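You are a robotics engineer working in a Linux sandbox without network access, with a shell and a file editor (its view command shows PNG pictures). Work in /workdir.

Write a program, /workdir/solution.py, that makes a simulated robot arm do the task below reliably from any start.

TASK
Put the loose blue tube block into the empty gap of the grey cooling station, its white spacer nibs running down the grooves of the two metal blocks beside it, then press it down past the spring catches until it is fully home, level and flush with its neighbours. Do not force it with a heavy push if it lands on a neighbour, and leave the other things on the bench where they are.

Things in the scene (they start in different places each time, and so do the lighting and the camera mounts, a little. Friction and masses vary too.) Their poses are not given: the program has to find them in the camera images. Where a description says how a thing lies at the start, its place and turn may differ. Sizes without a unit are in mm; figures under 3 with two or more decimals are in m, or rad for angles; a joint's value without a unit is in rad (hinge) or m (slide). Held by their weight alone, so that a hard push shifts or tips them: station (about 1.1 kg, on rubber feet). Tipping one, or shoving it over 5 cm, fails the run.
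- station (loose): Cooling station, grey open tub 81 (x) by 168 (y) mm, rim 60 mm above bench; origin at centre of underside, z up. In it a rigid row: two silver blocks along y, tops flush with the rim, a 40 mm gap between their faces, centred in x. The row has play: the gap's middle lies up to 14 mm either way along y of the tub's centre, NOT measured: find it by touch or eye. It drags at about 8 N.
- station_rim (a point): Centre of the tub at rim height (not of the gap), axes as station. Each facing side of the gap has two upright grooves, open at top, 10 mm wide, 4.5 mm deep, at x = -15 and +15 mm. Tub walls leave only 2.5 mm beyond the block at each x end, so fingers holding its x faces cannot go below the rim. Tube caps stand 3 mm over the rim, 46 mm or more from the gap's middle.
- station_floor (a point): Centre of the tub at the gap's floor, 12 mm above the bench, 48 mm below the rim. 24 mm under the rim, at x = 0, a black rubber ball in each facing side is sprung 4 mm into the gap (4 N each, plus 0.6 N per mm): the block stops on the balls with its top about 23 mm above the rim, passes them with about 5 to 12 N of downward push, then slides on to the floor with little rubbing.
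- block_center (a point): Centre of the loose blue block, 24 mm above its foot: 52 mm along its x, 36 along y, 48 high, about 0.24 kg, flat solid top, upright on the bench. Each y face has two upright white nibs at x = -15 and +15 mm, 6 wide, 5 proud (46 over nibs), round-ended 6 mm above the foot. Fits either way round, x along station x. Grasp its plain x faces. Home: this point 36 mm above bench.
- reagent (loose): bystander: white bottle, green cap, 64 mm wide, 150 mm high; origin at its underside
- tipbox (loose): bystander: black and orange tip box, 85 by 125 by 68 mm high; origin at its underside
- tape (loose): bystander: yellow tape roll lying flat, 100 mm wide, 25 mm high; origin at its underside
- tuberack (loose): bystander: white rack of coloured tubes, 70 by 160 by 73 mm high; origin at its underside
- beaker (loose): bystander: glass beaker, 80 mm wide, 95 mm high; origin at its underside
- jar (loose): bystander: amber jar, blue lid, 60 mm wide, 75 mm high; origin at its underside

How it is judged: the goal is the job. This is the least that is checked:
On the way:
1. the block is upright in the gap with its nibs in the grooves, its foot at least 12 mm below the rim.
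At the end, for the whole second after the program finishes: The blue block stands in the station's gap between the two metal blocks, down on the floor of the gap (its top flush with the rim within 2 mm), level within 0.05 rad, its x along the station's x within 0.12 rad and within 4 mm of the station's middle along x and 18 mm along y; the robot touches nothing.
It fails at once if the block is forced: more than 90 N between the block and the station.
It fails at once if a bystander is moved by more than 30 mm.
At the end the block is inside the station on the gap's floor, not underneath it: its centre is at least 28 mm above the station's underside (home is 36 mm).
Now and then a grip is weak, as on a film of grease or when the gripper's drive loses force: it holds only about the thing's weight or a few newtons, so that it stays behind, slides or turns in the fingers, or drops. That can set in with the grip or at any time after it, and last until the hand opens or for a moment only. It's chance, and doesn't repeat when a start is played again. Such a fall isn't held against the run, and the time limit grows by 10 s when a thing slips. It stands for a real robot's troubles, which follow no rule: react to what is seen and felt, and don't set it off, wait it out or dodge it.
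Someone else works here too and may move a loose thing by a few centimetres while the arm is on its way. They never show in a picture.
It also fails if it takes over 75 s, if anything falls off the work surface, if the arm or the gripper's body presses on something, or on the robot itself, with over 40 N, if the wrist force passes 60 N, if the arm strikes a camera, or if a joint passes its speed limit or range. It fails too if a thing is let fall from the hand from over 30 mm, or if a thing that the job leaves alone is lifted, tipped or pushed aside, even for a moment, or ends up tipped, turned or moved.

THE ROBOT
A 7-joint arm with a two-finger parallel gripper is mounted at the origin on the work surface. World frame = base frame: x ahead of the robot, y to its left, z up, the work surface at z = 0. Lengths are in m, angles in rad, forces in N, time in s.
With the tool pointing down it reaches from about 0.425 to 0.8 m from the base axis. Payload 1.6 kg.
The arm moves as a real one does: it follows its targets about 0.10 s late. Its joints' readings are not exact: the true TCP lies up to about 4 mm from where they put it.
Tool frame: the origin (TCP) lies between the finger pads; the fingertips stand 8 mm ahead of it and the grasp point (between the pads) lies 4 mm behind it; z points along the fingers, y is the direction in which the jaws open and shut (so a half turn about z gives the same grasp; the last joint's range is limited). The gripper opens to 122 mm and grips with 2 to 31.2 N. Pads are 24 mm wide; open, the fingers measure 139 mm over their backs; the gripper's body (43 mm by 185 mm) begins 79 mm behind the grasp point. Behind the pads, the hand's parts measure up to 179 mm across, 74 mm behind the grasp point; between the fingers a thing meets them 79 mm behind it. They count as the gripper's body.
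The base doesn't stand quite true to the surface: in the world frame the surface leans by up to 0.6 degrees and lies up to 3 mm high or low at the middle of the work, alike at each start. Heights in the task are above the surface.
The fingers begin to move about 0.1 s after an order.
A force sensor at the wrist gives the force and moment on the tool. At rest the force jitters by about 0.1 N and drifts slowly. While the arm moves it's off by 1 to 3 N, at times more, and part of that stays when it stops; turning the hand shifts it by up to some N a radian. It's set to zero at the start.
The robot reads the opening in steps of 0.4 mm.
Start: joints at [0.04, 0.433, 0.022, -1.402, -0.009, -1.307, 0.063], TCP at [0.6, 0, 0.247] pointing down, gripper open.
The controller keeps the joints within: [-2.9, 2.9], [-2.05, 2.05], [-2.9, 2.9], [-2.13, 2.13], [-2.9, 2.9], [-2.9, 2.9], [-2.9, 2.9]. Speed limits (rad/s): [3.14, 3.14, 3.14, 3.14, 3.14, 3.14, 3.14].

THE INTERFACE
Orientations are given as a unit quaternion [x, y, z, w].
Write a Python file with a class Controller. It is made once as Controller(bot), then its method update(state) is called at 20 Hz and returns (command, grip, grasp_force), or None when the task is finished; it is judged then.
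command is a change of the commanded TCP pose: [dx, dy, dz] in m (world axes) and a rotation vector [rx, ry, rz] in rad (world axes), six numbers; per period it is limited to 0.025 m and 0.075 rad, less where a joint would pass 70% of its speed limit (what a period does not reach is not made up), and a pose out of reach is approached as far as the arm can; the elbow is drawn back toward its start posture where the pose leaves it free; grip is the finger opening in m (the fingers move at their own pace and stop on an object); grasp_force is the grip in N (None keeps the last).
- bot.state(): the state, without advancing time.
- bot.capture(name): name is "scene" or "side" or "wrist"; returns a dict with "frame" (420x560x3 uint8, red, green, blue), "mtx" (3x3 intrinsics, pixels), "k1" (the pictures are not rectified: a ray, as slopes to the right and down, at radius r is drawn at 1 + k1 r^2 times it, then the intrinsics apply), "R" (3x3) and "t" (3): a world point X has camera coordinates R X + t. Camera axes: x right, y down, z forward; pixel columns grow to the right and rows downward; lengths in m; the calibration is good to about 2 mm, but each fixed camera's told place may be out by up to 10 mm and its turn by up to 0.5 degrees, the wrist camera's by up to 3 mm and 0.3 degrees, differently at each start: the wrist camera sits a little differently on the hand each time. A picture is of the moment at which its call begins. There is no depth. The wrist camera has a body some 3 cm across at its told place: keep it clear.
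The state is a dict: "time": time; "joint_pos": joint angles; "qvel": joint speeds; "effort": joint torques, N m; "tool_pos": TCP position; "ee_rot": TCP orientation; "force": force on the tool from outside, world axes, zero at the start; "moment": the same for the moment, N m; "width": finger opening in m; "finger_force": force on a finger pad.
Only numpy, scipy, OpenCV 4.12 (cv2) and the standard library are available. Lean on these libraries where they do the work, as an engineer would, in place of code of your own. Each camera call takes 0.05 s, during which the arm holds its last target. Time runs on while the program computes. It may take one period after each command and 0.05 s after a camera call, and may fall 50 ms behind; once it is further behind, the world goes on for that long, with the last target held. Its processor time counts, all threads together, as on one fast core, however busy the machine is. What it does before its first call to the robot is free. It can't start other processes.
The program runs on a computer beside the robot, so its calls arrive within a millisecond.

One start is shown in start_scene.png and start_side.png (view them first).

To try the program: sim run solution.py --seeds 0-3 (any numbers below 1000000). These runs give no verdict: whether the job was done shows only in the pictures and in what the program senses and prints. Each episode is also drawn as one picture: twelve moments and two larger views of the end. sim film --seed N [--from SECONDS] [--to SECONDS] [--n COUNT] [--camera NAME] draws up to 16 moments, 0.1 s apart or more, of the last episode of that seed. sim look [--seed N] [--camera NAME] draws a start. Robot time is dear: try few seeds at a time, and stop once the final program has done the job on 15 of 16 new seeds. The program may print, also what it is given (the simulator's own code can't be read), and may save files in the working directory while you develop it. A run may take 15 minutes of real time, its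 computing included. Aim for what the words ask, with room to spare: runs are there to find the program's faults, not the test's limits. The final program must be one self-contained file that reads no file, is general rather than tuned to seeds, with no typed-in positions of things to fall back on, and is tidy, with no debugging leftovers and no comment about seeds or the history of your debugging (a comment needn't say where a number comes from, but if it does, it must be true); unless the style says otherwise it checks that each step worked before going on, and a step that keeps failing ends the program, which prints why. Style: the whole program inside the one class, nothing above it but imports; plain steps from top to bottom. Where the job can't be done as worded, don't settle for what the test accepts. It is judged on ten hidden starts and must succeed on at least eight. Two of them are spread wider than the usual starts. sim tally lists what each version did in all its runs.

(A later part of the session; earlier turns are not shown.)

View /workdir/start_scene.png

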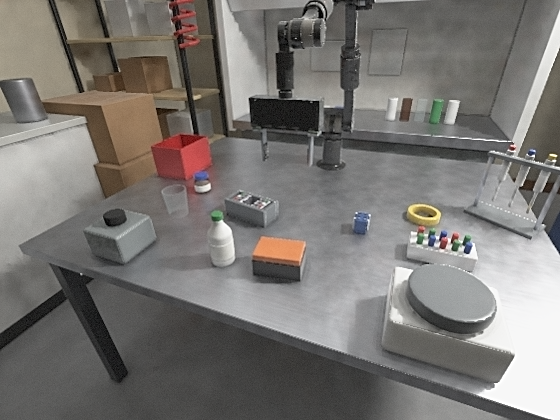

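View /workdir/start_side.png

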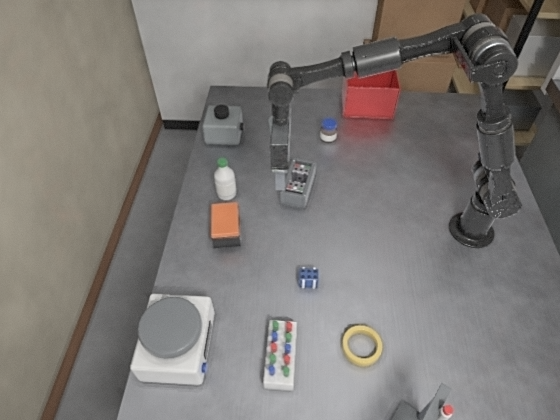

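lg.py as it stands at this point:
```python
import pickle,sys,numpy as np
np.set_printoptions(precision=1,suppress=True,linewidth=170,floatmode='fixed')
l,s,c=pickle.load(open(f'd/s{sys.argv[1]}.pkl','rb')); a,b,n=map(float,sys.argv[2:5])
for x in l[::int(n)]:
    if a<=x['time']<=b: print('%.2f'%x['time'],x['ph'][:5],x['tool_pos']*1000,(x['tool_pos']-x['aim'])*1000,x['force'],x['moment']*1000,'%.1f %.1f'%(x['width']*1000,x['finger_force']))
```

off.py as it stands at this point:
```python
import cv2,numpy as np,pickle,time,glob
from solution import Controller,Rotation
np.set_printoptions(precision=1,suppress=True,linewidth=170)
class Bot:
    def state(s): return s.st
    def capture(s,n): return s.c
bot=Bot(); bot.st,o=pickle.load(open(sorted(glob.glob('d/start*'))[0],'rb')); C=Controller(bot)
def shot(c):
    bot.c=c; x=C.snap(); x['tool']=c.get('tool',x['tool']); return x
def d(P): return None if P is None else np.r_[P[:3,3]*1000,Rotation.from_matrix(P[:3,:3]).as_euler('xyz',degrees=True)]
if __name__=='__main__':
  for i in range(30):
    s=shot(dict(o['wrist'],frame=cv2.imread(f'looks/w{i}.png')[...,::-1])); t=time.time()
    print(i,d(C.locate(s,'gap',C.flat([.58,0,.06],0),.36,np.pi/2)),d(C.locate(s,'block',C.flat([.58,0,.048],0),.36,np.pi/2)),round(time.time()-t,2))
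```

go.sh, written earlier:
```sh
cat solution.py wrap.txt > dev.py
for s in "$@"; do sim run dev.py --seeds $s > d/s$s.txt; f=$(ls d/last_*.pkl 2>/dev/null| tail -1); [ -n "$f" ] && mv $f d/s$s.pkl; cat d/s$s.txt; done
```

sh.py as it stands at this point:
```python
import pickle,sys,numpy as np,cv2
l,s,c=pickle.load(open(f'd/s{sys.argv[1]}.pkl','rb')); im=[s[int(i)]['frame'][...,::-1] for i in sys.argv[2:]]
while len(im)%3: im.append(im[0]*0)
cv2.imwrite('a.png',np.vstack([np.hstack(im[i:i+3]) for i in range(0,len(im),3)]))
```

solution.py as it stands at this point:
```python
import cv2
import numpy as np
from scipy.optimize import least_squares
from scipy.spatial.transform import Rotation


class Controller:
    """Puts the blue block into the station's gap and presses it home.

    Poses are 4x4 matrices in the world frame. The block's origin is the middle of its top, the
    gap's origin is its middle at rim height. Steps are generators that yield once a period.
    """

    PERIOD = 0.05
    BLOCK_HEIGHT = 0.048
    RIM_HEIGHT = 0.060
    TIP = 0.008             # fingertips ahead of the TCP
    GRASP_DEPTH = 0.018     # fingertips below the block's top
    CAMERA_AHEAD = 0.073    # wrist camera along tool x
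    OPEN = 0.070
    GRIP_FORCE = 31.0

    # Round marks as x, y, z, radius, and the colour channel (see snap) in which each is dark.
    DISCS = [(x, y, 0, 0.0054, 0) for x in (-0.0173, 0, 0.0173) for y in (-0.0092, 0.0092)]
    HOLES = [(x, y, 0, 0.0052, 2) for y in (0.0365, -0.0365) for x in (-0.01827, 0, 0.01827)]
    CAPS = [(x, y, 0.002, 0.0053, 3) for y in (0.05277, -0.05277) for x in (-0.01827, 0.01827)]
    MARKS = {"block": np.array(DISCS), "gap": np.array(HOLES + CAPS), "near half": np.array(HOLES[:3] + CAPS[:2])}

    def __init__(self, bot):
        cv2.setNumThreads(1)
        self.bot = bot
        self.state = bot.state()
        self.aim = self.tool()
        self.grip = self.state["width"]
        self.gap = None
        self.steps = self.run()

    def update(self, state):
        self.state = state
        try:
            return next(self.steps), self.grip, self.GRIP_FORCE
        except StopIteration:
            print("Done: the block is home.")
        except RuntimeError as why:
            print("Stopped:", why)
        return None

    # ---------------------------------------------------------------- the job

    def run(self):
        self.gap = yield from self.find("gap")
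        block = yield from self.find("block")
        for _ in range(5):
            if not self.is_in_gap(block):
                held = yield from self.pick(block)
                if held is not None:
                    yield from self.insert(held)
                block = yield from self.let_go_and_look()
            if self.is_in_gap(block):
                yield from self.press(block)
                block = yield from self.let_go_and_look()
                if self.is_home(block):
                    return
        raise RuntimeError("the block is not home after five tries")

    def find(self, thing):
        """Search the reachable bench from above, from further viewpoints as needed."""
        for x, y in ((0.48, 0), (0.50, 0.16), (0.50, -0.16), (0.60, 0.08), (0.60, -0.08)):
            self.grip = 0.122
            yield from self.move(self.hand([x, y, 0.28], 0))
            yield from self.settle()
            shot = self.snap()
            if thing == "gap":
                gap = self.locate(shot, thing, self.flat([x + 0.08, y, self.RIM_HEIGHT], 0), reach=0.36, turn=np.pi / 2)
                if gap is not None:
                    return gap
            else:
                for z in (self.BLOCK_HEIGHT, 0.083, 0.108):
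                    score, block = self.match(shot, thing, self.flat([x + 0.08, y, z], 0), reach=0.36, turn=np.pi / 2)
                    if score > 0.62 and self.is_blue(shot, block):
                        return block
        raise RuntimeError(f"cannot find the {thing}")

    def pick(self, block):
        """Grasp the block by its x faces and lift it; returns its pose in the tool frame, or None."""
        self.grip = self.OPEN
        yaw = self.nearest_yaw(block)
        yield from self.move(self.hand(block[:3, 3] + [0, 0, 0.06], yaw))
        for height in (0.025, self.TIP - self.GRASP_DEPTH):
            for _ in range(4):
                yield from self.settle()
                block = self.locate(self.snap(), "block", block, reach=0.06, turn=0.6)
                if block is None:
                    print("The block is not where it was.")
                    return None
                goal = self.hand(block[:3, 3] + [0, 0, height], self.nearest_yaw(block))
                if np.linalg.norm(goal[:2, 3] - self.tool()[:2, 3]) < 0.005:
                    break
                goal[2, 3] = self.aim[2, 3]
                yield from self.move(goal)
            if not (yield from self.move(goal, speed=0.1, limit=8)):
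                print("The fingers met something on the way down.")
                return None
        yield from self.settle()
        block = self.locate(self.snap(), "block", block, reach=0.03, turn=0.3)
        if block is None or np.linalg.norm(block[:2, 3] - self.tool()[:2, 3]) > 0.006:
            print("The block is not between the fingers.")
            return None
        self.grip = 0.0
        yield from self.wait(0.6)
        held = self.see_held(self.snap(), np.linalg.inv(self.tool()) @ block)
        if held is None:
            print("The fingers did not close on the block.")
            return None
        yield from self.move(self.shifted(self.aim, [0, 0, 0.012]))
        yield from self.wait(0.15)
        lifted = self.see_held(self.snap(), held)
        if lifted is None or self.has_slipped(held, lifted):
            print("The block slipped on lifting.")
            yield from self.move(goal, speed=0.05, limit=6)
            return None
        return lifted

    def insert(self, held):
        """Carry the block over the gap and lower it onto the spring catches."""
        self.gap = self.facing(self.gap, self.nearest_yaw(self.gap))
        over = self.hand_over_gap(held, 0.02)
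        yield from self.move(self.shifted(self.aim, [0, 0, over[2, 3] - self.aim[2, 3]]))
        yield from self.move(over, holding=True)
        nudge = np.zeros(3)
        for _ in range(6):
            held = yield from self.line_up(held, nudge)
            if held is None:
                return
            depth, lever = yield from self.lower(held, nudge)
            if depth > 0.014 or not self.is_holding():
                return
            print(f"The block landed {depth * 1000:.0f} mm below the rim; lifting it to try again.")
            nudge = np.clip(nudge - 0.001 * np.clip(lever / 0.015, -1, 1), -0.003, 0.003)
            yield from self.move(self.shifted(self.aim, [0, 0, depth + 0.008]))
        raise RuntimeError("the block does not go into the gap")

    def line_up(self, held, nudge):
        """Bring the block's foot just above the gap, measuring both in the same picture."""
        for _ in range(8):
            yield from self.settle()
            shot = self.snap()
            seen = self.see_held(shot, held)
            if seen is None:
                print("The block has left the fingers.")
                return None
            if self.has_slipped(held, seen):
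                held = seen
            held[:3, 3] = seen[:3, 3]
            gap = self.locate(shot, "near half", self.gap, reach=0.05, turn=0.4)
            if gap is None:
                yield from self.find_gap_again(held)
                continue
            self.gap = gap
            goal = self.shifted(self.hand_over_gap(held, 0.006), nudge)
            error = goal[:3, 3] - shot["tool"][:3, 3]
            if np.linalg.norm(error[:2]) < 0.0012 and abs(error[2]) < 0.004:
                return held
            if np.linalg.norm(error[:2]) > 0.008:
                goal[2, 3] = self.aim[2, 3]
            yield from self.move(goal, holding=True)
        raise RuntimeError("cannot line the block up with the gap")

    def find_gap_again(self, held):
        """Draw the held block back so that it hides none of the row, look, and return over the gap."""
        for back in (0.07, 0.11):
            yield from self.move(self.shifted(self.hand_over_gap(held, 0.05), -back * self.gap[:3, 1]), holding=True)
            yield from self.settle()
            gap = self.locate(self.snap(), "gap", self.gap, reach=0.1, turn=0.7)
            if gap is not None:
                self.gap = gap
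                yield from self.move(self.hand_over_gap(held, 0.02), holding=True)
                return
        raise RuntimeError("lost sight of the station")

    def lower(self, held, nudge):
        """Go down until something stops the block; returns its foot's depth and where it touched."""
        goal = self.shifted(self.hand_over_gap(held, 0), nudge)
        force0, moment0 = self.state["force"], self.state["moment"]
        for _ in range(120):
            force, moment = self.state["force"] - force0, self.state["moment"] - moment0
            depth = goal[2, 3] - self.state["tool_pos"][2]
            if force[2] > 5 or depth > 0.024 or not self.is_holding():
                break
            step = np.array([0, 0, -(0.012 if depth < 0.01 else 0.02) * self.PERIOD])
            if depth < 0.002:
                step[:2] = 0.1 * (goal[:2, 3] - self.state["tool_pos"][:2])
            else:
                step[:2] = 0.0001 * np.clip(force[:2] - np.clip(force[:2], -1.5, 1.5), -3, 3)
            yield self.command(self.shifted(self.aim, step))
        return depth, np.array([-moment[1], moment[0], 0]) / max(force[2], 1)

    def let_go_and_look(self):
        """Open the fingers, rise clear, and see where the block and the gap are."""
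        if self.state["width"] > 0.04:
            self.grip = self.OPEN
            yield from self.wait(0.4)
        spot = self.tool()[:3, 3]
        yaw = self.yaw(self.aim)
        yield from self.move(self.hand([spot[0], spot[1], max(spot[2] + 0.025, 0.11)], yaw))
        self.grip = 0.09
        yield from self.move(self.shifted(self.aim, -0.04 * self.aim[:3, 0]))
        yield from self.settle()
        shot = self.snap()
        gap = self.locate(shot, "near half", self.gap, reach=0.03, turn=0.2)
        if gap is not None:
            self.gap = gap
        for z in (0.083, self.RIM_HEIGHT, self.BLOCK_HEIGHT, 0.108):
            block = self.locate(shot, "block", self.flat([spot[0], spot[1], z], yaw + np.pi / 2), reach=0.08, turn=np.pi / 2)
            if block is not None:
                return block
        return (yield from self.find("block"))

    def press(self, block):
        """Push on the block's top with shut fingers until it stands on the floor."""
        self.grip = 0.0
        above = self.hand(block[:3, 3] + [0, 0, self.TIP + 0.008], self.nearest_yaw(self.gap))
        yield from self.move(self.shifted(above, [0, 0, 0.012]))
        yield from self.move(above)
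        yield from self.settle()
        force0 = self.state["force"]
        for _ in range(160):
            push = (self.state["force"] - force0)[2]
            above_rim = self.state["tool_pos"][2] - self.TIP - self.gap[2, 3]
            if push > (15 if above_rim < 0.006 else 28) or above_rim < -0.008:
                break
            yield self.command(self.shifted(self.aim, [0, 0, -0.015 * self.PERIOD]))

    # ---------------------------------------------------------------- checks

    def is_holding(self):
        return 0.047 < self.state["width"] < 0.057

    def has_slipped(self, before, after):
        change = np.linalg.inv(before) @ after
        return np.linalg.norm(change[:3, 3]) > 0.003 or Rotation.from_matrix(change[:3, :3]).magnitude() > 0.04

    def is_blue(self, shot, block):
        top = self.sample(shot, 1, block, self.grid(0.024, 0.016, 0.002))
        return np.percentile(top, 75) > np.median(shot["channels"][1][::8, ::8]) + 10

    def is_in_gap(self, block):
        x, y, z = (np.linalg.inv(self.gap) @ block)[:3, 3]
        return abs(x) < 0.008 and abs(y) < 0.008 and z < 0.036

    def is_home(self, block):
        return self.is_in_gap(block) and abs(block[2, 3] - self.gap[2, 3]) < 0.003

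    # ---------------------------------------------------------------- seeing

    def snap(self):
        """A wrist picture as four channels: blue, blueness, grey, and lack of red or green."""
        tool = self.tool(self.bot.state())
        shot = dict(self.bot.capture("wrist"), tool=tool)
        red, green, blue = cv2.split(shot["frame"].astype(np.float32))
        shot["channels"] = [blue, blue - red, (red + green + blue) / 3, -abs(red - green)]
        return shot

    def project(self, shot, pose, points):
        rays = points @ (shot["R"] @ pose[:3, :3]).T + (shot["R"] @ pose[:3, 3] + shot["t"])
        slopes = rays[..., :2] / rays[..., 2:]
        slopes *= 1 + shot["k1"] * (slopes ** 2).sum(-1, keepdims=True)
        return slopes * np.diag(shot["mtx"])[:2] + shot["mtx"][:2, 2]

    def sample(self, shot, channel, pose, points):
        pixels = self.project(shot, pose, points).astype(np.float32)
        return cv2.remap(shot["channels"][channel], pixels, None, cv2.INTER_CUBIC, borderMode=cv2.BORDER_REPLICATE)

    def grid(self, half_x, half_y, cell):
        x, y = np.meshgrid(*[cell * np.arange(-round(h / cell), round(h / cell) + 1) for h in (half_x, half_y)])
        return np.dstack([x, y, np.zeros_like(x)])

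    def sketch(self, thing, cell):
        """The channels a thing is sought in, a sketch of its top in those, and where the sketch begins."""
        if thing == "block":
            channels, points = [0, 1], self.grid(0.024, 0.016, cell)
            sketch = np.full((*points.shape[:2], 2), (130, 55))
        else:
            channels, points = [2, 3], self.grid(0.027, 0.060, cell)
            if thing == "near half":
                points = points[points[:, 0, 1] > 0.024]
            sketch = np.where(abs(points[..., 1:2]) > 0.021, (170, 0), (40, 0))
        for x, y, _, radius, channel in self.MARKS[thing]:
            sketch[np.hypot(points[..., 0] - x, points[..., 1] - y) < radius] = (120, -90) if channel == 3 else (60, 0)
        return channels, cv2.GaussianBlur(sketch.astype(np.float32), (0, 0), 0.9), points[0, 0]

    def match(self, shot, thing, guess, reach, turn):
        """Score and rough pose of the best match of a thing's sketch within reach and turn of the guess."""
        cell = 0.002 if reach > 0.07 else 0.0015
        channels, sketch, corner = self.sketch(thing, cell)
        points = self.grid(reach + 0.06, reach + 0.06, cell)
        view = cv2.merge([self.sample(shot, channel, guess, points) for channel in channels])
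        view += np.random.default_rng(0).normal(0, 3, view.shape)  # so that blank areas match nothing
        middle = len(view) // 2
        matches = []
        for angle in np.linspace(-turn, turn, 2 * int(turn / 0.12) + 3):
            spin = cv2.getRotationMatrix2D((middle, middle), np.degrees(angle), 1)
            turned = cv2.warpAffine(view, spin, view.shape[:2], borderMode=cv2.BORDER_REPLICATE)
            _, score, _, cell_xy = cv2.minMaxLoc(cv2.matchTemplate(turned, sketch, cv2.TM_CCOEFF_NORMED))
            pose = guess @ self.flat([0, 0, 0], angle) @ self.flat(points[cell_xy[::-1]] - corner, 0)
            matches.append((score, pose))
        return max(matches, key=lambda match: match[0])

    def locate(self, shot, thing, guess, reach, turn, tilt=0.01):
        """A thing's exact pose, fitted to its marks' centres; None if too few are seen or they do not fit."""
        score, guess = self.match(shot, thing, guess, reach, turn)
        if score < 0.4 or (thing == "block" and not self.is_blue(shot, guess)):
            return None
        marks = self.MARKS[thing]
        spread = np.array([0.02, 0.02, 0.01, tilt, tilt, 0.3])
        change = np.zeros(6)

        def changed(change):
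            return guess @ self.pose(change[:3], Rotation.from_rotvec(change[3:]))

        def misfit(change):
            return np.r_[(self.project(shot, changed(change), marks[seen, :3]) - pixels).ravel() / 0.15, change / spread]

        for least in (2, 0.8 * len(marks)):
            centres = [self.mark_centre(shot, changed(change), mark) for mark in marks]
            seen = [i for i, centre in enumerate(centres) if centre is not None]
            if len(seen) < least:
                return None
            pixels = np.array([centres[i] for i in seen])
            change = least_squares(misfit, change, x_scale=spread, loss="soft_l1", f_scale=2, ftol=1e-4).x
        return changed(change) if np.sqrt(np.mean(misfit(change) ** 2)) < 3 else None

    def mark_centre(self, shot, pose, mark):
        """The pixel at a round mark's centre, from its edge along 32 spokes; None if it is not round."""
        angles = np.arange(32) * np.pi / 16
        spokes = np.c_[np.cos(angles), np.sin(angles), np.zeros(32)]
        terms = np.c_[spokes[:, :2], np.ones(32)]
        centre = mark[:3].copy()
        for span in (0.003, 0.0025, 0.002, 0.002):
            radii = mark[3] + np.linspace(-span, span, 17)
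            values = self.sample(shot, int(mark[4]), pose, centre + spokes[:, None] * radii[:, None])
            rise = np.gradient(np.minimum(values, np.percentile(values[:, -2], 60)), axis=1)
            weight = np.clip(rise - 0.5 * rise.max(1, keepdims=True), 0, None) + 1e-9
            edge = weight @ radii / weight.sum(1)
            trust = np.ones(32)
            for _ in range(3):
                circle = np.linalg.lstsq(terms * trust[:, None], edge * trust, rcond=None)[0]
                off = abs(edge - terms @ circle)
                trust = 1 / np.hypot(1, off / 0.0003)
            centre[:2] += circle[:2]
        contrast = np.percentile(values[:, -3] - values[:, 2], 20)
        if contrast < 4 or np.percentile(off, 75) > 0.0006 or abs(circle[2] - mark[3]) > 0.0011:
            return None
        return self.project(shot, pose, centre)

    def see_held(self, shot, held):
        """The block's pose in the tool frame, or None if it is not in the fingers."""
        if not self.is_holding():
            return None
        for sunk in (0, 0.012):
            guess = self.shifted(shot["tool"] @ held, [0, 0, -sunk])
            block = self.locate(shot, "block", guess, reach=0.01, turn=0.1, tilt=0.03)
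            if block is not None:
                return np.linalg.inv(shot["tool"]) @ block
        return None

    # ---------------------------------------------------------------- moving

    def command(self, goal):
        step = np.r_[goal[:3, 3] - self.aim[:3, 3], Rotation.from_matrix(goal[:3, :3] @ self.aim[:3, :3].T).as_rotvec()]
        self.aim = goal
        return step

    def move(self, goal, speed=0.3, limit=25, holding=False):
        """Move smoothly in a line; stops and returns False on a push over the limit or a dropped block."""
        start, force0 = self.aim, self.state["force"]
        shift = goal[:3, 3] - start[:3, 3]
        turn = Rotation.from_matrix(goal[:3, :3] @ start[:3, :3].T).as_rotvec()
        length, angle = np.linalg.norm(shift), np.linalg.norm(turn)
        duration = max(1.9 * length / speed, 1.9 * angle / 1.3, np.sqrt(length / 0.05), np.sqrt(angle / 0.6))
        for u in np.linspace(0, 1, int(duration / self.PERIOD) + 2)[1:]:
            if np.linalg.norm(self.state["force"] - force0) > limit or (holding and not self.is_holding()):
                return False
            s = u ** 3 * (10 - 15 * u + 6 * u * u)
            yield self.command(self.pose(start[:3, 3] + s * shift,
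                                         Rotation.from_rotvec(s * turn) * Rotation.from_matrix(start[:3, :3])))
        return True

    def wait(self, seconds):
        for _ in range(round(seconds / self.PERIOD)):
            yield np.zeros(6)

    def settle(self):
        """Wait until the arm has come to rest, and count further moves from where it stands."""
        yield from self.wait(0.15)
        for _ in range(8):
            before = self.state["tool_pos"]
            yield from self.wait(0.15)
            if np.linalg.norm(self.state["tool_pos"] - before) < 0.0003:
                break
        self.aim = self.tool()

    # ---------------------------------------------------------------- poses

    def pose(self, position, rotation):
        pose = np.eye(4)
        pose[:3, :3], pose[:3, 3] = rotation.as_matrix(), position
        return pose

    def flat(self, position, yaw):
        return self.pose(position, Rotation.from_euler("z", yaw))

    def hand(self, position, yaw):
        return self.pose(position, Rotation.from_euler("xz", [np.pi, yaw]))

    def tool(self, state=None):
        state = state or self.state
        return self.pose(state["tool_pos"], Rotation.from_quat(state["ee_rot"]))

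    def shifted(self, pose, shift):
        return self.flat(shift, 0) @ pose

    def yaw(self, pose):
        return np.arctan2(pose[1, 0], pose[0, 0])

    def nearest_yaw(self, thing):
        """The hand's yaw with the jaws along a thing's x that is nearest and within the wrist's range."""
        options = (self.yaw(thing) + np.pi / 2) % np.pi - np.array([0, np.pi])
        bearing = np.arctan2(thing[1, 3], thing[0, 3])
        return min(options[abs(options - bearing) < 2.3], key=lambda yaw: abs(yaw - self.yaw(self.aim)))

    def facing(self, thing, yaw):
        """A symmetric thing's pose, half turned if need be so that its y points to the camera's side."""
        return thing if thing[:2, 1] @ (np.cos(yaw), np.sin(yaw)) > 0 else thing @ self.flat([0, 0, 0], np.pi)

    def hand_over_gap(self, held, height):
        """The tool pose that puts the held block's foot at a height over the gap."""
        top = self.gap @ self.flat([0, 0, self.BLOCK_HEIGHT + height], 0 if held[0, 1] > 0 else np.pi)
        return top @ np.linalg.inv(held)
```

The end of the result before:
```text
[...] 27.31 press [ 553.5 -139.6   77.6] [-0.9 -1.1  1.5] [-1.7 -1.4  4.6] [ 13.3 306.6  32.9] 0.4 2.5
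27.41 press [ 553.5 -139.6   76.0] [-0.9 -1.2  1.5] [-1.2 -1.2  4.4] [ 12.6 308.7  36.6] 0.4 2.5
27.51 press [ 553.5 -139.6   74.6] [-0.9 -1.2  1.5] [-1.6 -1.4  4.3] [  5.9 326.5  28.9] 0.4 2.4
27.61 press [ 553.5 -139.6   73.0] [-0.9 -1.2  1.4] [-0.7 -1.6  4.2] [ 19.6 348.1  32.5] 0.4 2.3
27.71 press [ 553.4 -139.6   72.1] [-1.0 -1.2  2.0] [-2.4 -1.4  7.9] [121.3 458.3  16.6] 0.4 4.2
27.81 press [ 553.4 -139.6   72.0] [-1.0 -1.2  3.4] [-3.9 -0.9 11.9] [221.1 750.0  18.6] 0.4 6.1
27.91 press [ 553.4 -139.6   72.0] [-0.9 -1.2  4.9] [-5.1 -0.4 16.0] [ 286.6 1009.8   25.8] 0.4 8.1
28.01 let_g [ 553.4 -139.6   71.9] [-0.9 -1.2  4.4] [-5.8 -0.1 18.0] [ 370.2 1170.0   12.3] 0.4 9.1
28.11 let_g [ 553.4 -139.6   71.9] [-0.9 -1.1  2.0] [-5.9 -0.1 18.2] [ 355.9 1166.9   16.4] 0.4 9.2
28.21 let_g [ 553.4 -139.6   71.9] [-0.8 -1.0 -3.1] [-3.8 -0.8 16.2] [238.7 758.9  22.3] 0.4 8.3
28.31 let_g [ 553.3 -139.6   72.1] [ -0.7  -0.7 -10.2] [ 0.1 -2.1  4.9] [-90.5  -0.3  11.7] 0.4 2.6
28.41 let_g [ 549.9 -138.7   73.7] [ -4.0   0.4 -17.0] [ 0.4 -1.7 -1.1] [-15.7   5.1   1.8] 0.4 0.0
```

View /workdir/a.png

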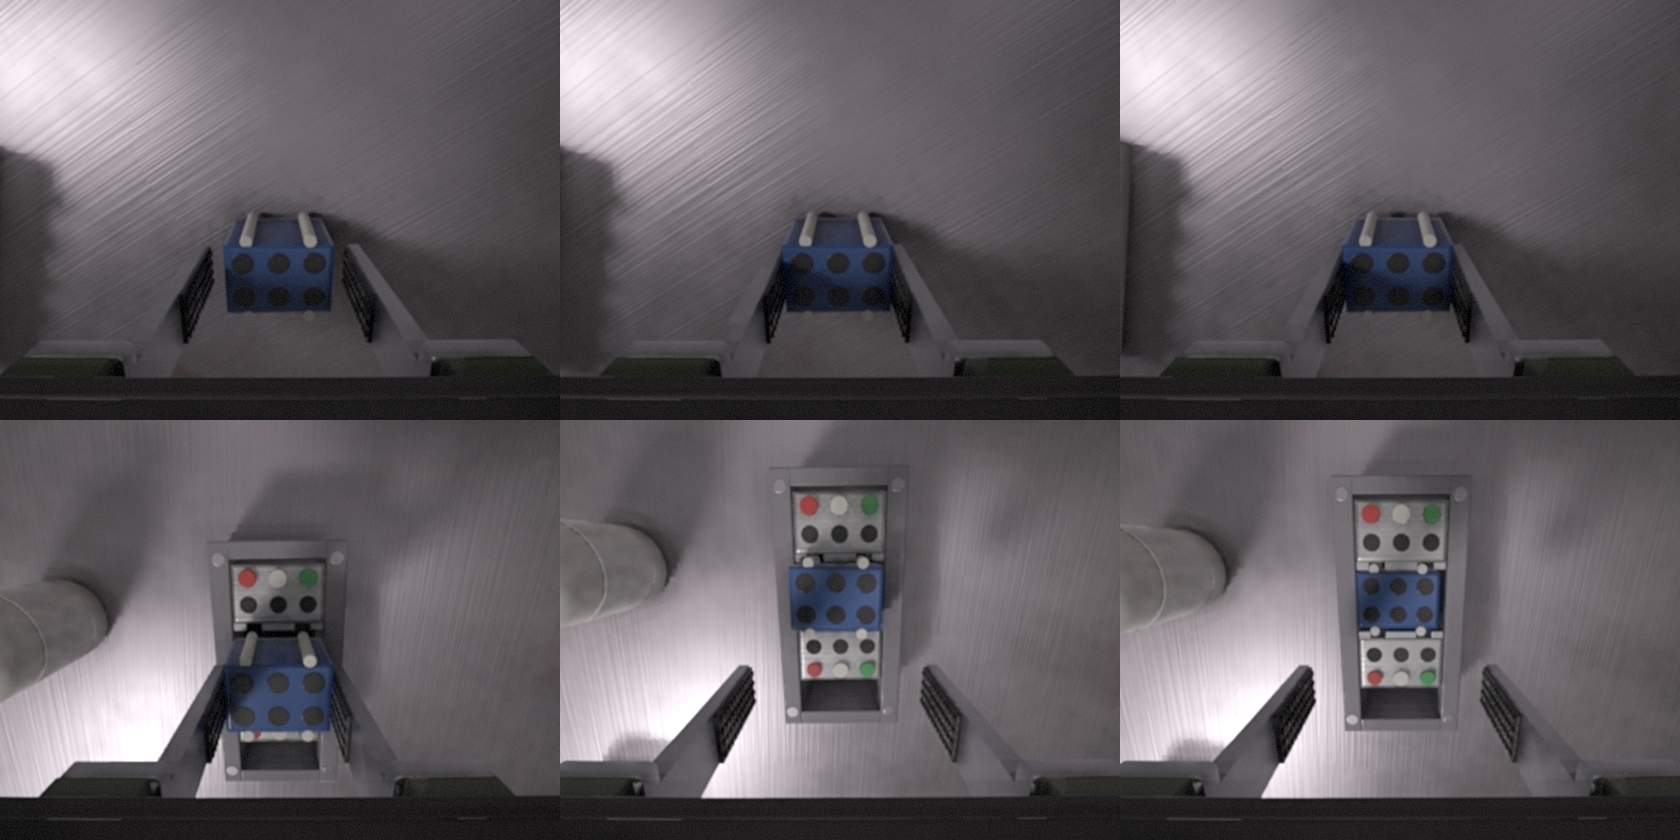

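```bash
cd /workdir; python3 - <<'E'
s=open('solution.py').read()
def rep(a,b):
    global s
    assert a in s,a
    s=s.replace(a,b)
rep('''        red, green, blue = cv2.split(shot["frame"].astype(np.float32))
''','''        frames = [shot["frame"]] + [self.bot.capture("wrist")["frame"] for _ in range(2)]
        shot["frame"] = np.mean(frames, axis=0, dtype=np.float32)
        red, green, blue = cv2.split(shot["frame"])
''')
rep("from scipy.optimize","from scipy.ndimage import gaussian_filter\nfrom scipy.optimize")
rep("            rise = np.gradient(","            values = gaussian_filter(values, 0.8, mode=(\"wrap\", \"nearest\"))\n            rise = np.gradient(")
rep("reach, turn, tilt=0.01):","reach, turn, tilt=(0.008, 0.008)):")
rep("0.01, tilt, tilt, 0.3]","0.01, *tilt, 0.3]")
a=s.index("        for sunk in (0"); b=s.index("            if block is not None:\n                return np.linalg.inv")
s=s[:a]+'''        for sunk, pitch in ((0, 0), (0.01, 0), (0.005, 0.25), (0.005, -0.25)):
            square = self.pose(held[:3, 3] + [0, 0, sunk], Rotation.from_euler("xzy", [np.pi, np.pi / 2, pitch]))
            block = self.locate(shot, "block", shot["tool"] @ square, reach=0.01, turn=0,
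                                tilt=(0.1 if pitch else 0.01, 0.003))
'''+s[b:]
rep("2 * int(turn / 0.12) + 3","2 * int(np.ceil(turn / 0.12)) + 1")
rep("0 if held[0, 1] > 0 else np.pi)","0)")
rep('''            if self.has_slipped(held, seen):
                held = seen
            held[:3, 3] = seen[:3, 3]
''','''            held = seen
''')
rep('''        nudge = np.zeros(3)
        for _ in range(6):
''','''        for x, y in ((0, 0), (0, 0), (0, 1), (0, -1), (1, 0), (-1, 0)):
            nudge = self.gap[:3, :3] @ (x, y, 0) * 0.0015
''')
rep("depth, lever = yield","depth = yield")
rep("            nudge = np.clip(nudge - 0.001 * np.clip(lever / 0.015, -1, 1), -0.003, 0.003)\n","")
rep("return depth, np.array([-moment[1], moment[0], 0]) / max(force[2], 1)","return depth")
rep(" and where it touched.","  below the rim.".replace("  "," "))
rep('force0, moment0 = self.state["force"], self.state["moment"]','force0 = self.state["force"]')
rep('force, moment = self.state["force"] - force0, self.state["moment"] - moment0','force = self.state["force"] - force0')
rep("force[2] > 5 or depth > 0.024","force[2] > 4 or depth > 0.022")
open('solution.py','w').write(s)
E
python3 -c "
from scipy.spatial.transform import Rotation as R; import numpy as np
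print(R.from_euler('xzy',[np.pi,np.pi/2,0]).as_matrix().round(2))"
bash go.sh 0 1 2 11
```

```text
[[ 0.  1.  0.]
 [ 1. -0. -0.]
 [ 0.  0. -1.]]
seed 0: ran (31.18 s, 0.98 s of it while the program computed)
  peaks (forces smoothed over 0.04 s; joint_speed as a share of its limit): {'wrist_N': 18.77, 'joint_speed': 0.4}
  printed:
    0.0 FIND
    1.9 #0 gap ([498.1, 172.1, 61.1], [0.5, -0.1, -19.5]) tcp [482.1  -6.1 283.3]
    1.9 FIND
    3.4 PICK
    7.1 #2 block ([547.1, -37.6, 47.6], [0.2, 0.1, 1.6]) tcp [543.8 -34.5 107.6]
    9.0 #3 block ([546.9, -37.2, 48.6], [0.6, 0.0, 1.6]) tcp [546.  -37.6  72. ]
    10.3 #4 block ([547.4, -36.8, 49.9], [0.8, 0.0, 1.6]) tcp [548.2 -37.2  39.4]
    11.0 #5 block ([547.6, -36.7, 49.9], [0.7, -0.0, 1.7]) tcp [547.5 -37.2  39.2]
    11.8 #6 block ([548.4, -36.7, 59.8], [0.7, -0.0, 1.7]) tcp [548.3 -37.1  49.2]
    11.8 INSERT
    15.3 LINE_UP
    15.9 #7 block ([497.8, 171.5, 129.2], [0.2, -0.0, -19.4]) tcp [497.4 171.1 118.5]
    15.9 #7 near half ([499.8, 167.4, 62.1], [0.4, -0.1, -19.2]) tcp [497.4 171.1 118.5]
    17.2 #8 block ([499.8, 167.3, 115.9], [0.3, -0.1, -19.2]) tcp [499.5 167.  105.2]
    17.2 #8 near half ([500.0, 167.3, 62.4], [0.3, -0.1, -19.2]) tcp [499.5 167.  105.2]
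    17.2 LOWER
       -> 0.02237489222461217 [-6.8 -3.1 -2.8] [499.5 166.8  77.3]
    19.4 LET_GO_AND_LOOK
    22.4 #9 near half ([500.0, 167.8, 62.1], [0.2, -0.1, -19.3]) tcp [487.  128.9 110.1]
    22.4 #9 block ([500.0, 167.7, 86.8], [-0.1, 0.0, 160.7]) tcp [487.  128.9 110.1]
    22.4 PRESS
       -> None [-9.5 -3.2 15.8] [500.3 167.9  72.9]
    26.9 LET_GO_AND_LOOK
    29.6 #10 near half ([500.1, 167.8, 61.9], [0.2, -0.1, -19.3]) tcp [487.  129.7 110. ]
    29.6 #10 block ([500.1, 167.3, 61.8], [-0.1, -0.0, 160.7]) tcp [487.  129.7 110. ]
    Done: the block is home.
seed 0 drawn, picture: /workdir/pics/film_6_0.png
1 run
seed 1: ran (31.14 s, 1.14 s of it while the program computed)
  peaks (forces smoothed over 0.04 s; joint_speed as a share of its limit): {'wrist_N': 17.85, 'joint_speed': 0.34}
  printed:
    0.0 FIND
    1.9 #0 gap ([582.5, -156.5, 58.6], [-0.0, 0.0, 18.0]) tcp [482.1  -6.1 283.3]
    1.9 FIND
    3.6 PICK
    7.3 #2 block ([508.1, 95.1, 47.7], [-0.2, 0.0, 34.1]) tcp [505.7  93.1 106.1]
    8.6 #3 block ([508.1, 95.1, 49.0], [-0.4, -0.1, 34.0]) tcp [508.5  95.3  74.3]
    9.9 #4 block ([508.1, 95.1, 49.8], [-0.6, -0.3, 34.0]) tcp [508.1  95.2  39. ]
    10.7 #5 block ([510.5, 96.2, 50.3], [0.8, -0.0, -146.1]) tcp [507.9  95.1  38.8]
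    11.5 #6 block ([510.3, 96.0, 60.8], [0.8, -0.0, -146.0]) tcp [507.7  95.   49.4]
    11.5 INSERT
    15.1 LINE_UP
    16.4 #7 block ([582.6, -156.8, 126.8], [0.2, -0.0, -162.0]) tcp [ 579.7 -156.7  115.1]
    16.4 #7 near half ([585.8, -153.1, 60.6], [0.0, 0.1, -162.1]) tcp [ 579.7 -156.7  115.1]
    18.2 #8 block ([585.6, -153.2, 114.0], [-0.0, 0.0, -162.0]) tcp [ 582.7 -153.1  102.3]
    18.2 #8 near half ([585.8, -153.2, 60.9], [0.2, 0.1, -162.0]) tcp [ 582.7 -153.1  102.3]
    18.2 LOWER
       -> 0.02214687457140664 [-4.5  0.3  2.9] [ 583.2 -154.    75. ]
    20.5 LET_GO_AND_LOOK
    23.0 #9 near half ([585.9, -153.9, 60.7], [0.2, 0.1, -162.0]) tcp [ 572.7 -112.6  110.7]
    23.0 #9 block ([586.7, -154.4, 85.5], [-0.1, 0.0, 17.8]) tcp [ 572.7 -112.6  110.7]
    23.0 PRESS
       -> None [-7.9  2.4 15.3] [ 586.6 -155.    72. ]
    27.4 LET_GO_AND_LOOK
    29.6 #10 near half ([585.9, -153.7, 60.6], [0.3, 0.1, -162.0]) tcp [ 573.9 -116.6  110.1]
    29.6 #10 block ([586.6, -154.1, 60.5], [-0.2, 0.1, 17.9]) tcp [ 573.9 -116.6  110.1]
    Done: the block is home.
seed 1 drawn, picture: /workdir/pics/film_7_1.png
1 run
seed 2: ran (36.53 s, 1.62 s of it while the program computed)
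  peaks (forces smoothed over 0.04 s; joint_speed as a share of its limit): {'wrist_N': 16.94, 'joint_speed': 0.26}; upsets: ['block was moved 19 mm at 9.5 s']
  printed:
    0.0 FIND
    1.9 #0 gap None tcp [482.1  -6.1 283.3]
    4.9 #1 gap ([582.9, 174.3, 58.5], [0.0, -0.1, -16.6]) tcp [500.2 160.  280.1]
    4.9 FIND
    7.9 PICK
    11.7 #3 block ([563.3, -67.4, 46.4], [0.4, -0.1, -43.7]) tcp [545.8 -56.5 107.9]
    12.8 #4 block ([563.0, -67.4, 46.3], [0.6, -0.2, -43.7]) tcp [563.5 -70.4 108. ]
    14.1 #5 block ([563.1, -66.9, 47.5], [1.0, -0.2, -43.7]) tcp [563.  -64.6  71.5]
    15.6 #6 block ([563.1, -66.5, 48.3], [1.1, -0.2, -43.6]) tcp [562.9 -67.3  37.4]
    16.3 #7 block ([562.9, -66.3, 48.3], [0.9, -0.0, -43.9]) tcp [563.  -66.7  37.1]
    17.1 #8 block ([562.9, -66.2, 58.4], [0.9, 0.0, -43.9]) tcp [562.9 -66.7  47. ]
    17.1 INSERT
    20.6 LINE_UP
    21.1 #9 block ([582.9, 174.9, 126.5], [0.2, -0.1, -16.5]) tcp [583.1 174.2 115. ]
    21.1 #9 near half ([584.0, 171.8, 61.5], [-0.1, -0.1, -16.4]) tcp [583.1 174.2 115. ]
    22.9 #10 block ([582.9, 171.6, 114.7], [-0.2, -0.0, -16.5]) tcp [583.1 170.8 103.2]
    22.9 #10 near half ([584.0, 171.9, 61.8], [-0.2, -0.1, -16.5]) tcp [583.1 170.8 103.2]
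    22.9 LOWER
       -> 0.022607041108683126 [-0.1  2.3 -2.2] [583.8 171.4  75.7]
    25.2 LET_GO_AND_LOOK
    28.1 #11 near half ([584.2, 172.3, 61.4], [-0.2, -0.2, -16.5]) tcp [573.6 134.4 110.9]
    28.1 #11 block ([584.3, 172.8, 85.8], [-0.1, 0.1, 163.6]) tcp [573.6 134.4 110.9]
    28.1 PRESS
       -> None [-3.   0.6 15.1] [585.2 170.6  73.1]
    32.6 LET_GO_AND_LOOK
    34.9 #12 near half ([584.2, 172.4, 61.5], [-0.2, -0.2, -16.5]) tcp [573.4 133.1 110.1]
    34.9 #12 block ([584.8, 172.3, 60.8], [-0.1, 0.0, 163.6]) tcp [573.4 133.1 110.1]
    Done: the block is home.
seed 2 drawn, picture: /workdir/pics/film_8_2.png
1 run
seed 11: ran (31.92 s, 1.07 s of it while the program computed)
  peaks (forces smoothed over 0.04 s; joint_speed as a share of its limit): {'wrist_N': 17.58, 'joint_speed': 0.43}
  printed:
    0.0 FIND
    1.9 #0 gap ([593.3, 153.6, 56.7], [0.1, -0.0, -19.0]) tcp [482.1  -6.1 283.3]
    1.9 FIND
    3.5 PICK
    6.3 #2 block ([466.0, -26.5, 46.5], [-0.2, 0.1, 56.8]) tcp [465.5 -30.2 107.8]
    7.6 #3 block ([466.2, -26.3, 47.4], [-0.5, 0.1, 56.8]) tcp [466.  -27.5  71.4]
    8.9 #4 block ([466.4, -26.1, 48.1], [-0.6, 0.1, 56.8]) tcp [466.3 -25.7  37.4]
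    9.7 #5 block ([466.4, -26.0, 48.0], [0.8, -0.0, -123.1]) tcp [466.2 -25.8  37.4]
    10.5 #6 block ([465.9, -25.8, 58.2], [0.3, -0.1, -123.1]) tcp [465.7 -25.7  47.6]
    10.5 INSERT
    13.9 LINE_UP
    15.2 #7 block ([593.1, 153.6, 124.5], [-0.1, 0.0, 161.0]) tcp [593.3 153.8 114.1]
    15.2 #7 near half ([596.2, 157.4, 60.6], [-0.2, 0.0, 160.9]) tcp [593.3 153.8 114.1]
    17.2 #8 block ([595.7, 157.0, 111.5], [-0.1, -0.2, 161.0]) tcp [595.9 157.4 101. ]
    17.2 #8 near half ([596.2, 157.3, 60.6], [-0.3, 0.1, 160.9]) tcp [595.9 157.4 101. ]
    17.2 LOWER
       -> 0.022363741353745678 [-1.4  2.8 -0.7] [596.2 157.6  75.7]
    19.5 LET_GO_AND_LOOK
    22.1 #9 near half ([595.9, 156.9, 60.8], [-0.4, 0.1, 161.0]) tcp [610.5 195.7 113. ]
    22.1 #9 block ([595.6, 156.8, 85.1], [-0.1, 0.0, -19.0]) tcp [610.5 195.7 113. ]
    22.1 PRESS
       -> None [-3.7  2.9 15.6] [595.4 156.4  73. ]
    27.3 LET_GO_AND_LOOK
    30.3 #10 near half ([596.0, 156.8, 60.6], [-0.4, 0.1, 161.0]) tcp [608.5 194.2 110.2]
    30.3 #10 block ([595.5, 157.1, 59.8], [-0.1, 0.1, -19.1]) tcp [608.5 194.2 110.2]
    Done: the block is home.
seed 11 drawn, picture: /workdir/pics/film_9_11.png
1 run
```

```bash
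cd /workdir; python3 lg.py 0 10 21 5; cat > o5.py <<'E'
from off import *
import sys
l,S,c=pickle.load(open(f'd/s{sys.argv[1]}.pkl','rb'))
for i,t,g,a,k,r in c:
    if i==int(sys.argv[2]):
        s=shot(S[i]); sc,p=C.match(s,t,g,k['reach'],k['turn']); print(t,sc,d(p),[int(C.mark_centre(s,p,m) is not None) for m in C.MARKS[t]],d(C.locate(s,t,g,**k)))
E
python3 o5.py 2 0; sed -i "s/\['frame'\]\[...,::-1\]/['frame'][...,::-1].astype('u1')/" sh.py; python3 sh.py 2 0 1 8 10 11 12
```

View /workdir/a.png

```text
10.16 pick [548.3 -37.2  39.5] [ 1.4 -0.0  0.9] [-7.2 -4.7 -0.0] [-162.5  249.2   59.5] 70.0 0.0
10.56 pick [547.9 -37.2  39.2] [-0.3 -0.0 -0.2] [-7.2 -4.9  0.2] [-166.7  244.9   66.6] 65.7 0.0
10.81 pick [547.5 -37.2  39.2] [-0.7 -0.0 -0.3] [-7.0 -5.0  0.9] [-168.1  283.4   65.4] 51.8 31.0
11.21 pick [547.5 -37.2  39.2] [-0.7 -0.0 -0.4] [-6.8 -4.8  2.1] [-150.0  274.1   58.6] 51.8 31.0
11.46 pick [546.7 -37.0  39.4] [-1.4  0.2 -8.3] [-6.7 -5.2 -2.8] [-174.3  229.7   59.5] 51.8 31.0
11.71 pick [547.0 -37.2  47.4] [-1.2  0.0 -4.1] [-7.3 -5.2 -1.8] [-165.8  219.4   72.1] 51.8 31.0
12.11 inser [548.0 -37.2  51.2] [-0.2  0.0 -1.4] [-7.0 -5.0 -2.5] [-166.4  250.0   73.9] 51.8 31.0
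12.36 inser [548.0 -37.2  59.0] [-0.2  0.0 -6.6] [-6.7 -4.0 -3.1] [-164.8  240.7   66.2] 51.8 31.0
12.61 inser [548.3 -37.2  80.9] [ 0.1 -0.0 -9.3] [-7.7 -3.5 -2.2] [-169.6  234.3   60.0] 51.8 31.0
12.86 inser [548.4 -37.3 105.3] [ 0.2 -0.1 -6.3] [-7.6 -4.9 -2.5] [-171.2  244.0   69.5] 51.8 31.0
13.11 inser [548.3 -37.2 117.4] [ 0.1 -0.0 -1.1] [-7.0 -4.4 -2.2] [-159.9  255.0   57.6] 51.8 31.0
13.36 inser [548.0 -37.0 118.3] [ 0.2 -1.3 -0.3] [-7.1 -5.0 -2.4] [-183.5  249.2   60.0] 51.8 31.0
13.61 inser [548.7 -32.2 120.1] [ 4.0 -9.5  1.6] [-7.1 -4.7 -2.5] [-178.4  245.2   60.0] 51.8 31.0
13.86 inser [541.0  -7.6 119.6] [  3.5 -14.1   1.1] [-8.1 -4.3 -2.3] [-150.4  249.9   60.9] 51.8 31.0
14.11 inser [532.2  30.6 119.8] [  4.9 -17.9   1.3] [-6.7 -4.0 -1.1] [-156.9  236.2   62.0] 51.8 31.0
14.36 inser [521.3  76.7 119.9] [  5.1 -17.8   1.4] [-7.0 -4.2 -2.4] [-121.9  236.9   57.9] 51.8 31.0
14.61 inser [510.1 123.4 120.0] [  3.6 -11.2   1.4] [-6.5 -4.0 -1.7] [-108.8  218.2   51.9] 51.8 31.0
14.86 inser [501.2 156.2 120.0] [ 1.1 -4.4  1.5] [-7.4 -3.3 -3.4] [-81.2 228.9  59.2] 51.8 31.0
15.11 inser [496.3 170.1 120.1] [-1.4 -0.4  1.6] [-6.7 -2.2 -1.9] [-77.7 236.8  59.8] 51.8 31.0
15.36 line_ [496.8 171.3 120.6] [-0.7  0.1  2.0] [-6.2 -3.1 -2.4] [-107.9  207.1   63.6] 51.8 31.0
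15.61 line_ [497.2 171.4 119.0] [-0.4  0.2  0.5] [-6.3 -2.9 -2.4] [-81.8 220.2  60.6] 51.8 31.0
15.86 line_ [497.4 171.1 118.5] [-0.1 -0.0  0.0] [-6.3 -2.7 -2.5] [-81.3 223.1  64.7] 51.8 31.0
16.26 line_ [499.2 170.8 117.1] [1.0 1.5 4.0] [-6.3 -2.9 -2.3] [-90.1 244.5  53.1] 51.8 31.0
16.51 line_ [502.0 167.8 108.1] [2.7 1.1 2.6] [-6.1 -2.3 -2.2] [-93.0 220.4  53.8] 51.8 31.0
16.76 line_ [499.9 166.7 105.7] [0.5 0.0 0.2] [-6.5 -2.4 -2.2] [-86.3 213.2  53.8] 51.8 31.0
17.01 line_ [499.6 166.9 105.3] [ 0.3  0.2 -0.1] [-6.3 -2.9 -2.3] [-101.9  216.8   62.6] 51.8 31.0
17.41 lower [499.6 166.7 105.1] [ 0.2 -0.2  1.1] [-6.3 -2.8 -2.5] [-108.9  217.5   64.2] 51.8 31.0
17.66 lower [499.6 166.4 102.4] [ 0.2 -0.5  1.4] [-6.7 -2.4 -2.4] [-105.1  228.3   63.3] 51.8 31.0
17.91 lower [499.5 166.8  99.3] [ 0.1 -0.2  1.2] [-6.4 -2.3 -2.5] [-98.3 218.9  57.5] 51.8 31.0
18.16 lower [499.4 166.9  96.2] [ 0.0 -0.0  1.2] [-6.5 -2.8 -2.5] [-87.9 219.3  55.0] 51.8 31.0
18.41 lower [499.5 166.6  93.2] [ 0.1 -0.4  1.2] [-6.5 -2.9 -1.9] [-100.9  221.5   56.4] 51.8 31.0
18.66 lower [499.5 166.5  90.2] [ 0.1 -0.4  1.2] [-6.2 -2.7 -2.6] [-83.4 222.4  58.9] 51.8 31.0
18.91 lower [499.5 166.8  86.4] [ 0.0 -0.1  1.9] [-6.0 -2.8 -2.3] [-97.5 218.0  61.4] 51.8 31.0
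19.16 lower [499.5 166.7  81.4] [ 0.0 -0.2  1.9] [-6.8 -2.9 -2.0] [-100.6  216.0   52.6] 51.8 31.0
19.41 let_g [499.5 166.8  76.9] [ 0.1 -0.1  1.5] [-6.7 -2.6  0.1] [-53.3 255.7  56.1] 51.8 31.0
19.66 let_g [500.5 167.0  76.0] [1.1 0.1 0.5] [-6.4 -2.3  0.0] [-79.8 218.6  45.8] 69.3 0.0
19.91 let_g [499.8 166.8  75.7] [ 0.3 -0.2 -1.1] [-6.4 -2.9  0.0] [-81.4 210.4  51.1] 70.0 0.0
20.16 let_g [495.8 165.0  78.4] [ -4.0  -1.9 -12.4] [-6.6 -3.9 -0.4] [-88.3 225.2  48.4] 70.0 0.0
20.41 let_g [500.2 166.4 100.4] [-0.0 -0.6 -6.5] [-6.3 -2.3  0.2] [-97.7 216.7  51.1] 70.0 0.0
20.66 let_g [500.4 166.8 109.7] [ 0.1 -0.1 -0.3] [-6.2 -2.8 -0.4] [-85.2 215.5  51.2] 70.0 0.0
20.91 let_g [501.2 165.0 111.4] [3.7 5.9 1.4] [-6.3 -2.8 -0.6] [-70.7 213.9  60.3] 88.9 0.0
gap 0.8233531713485718 [347.  172.4  60.    0.    0.  -38.6] [0, 0, 0, 0, 0, 0, 0, 0, 0, 0] None
```

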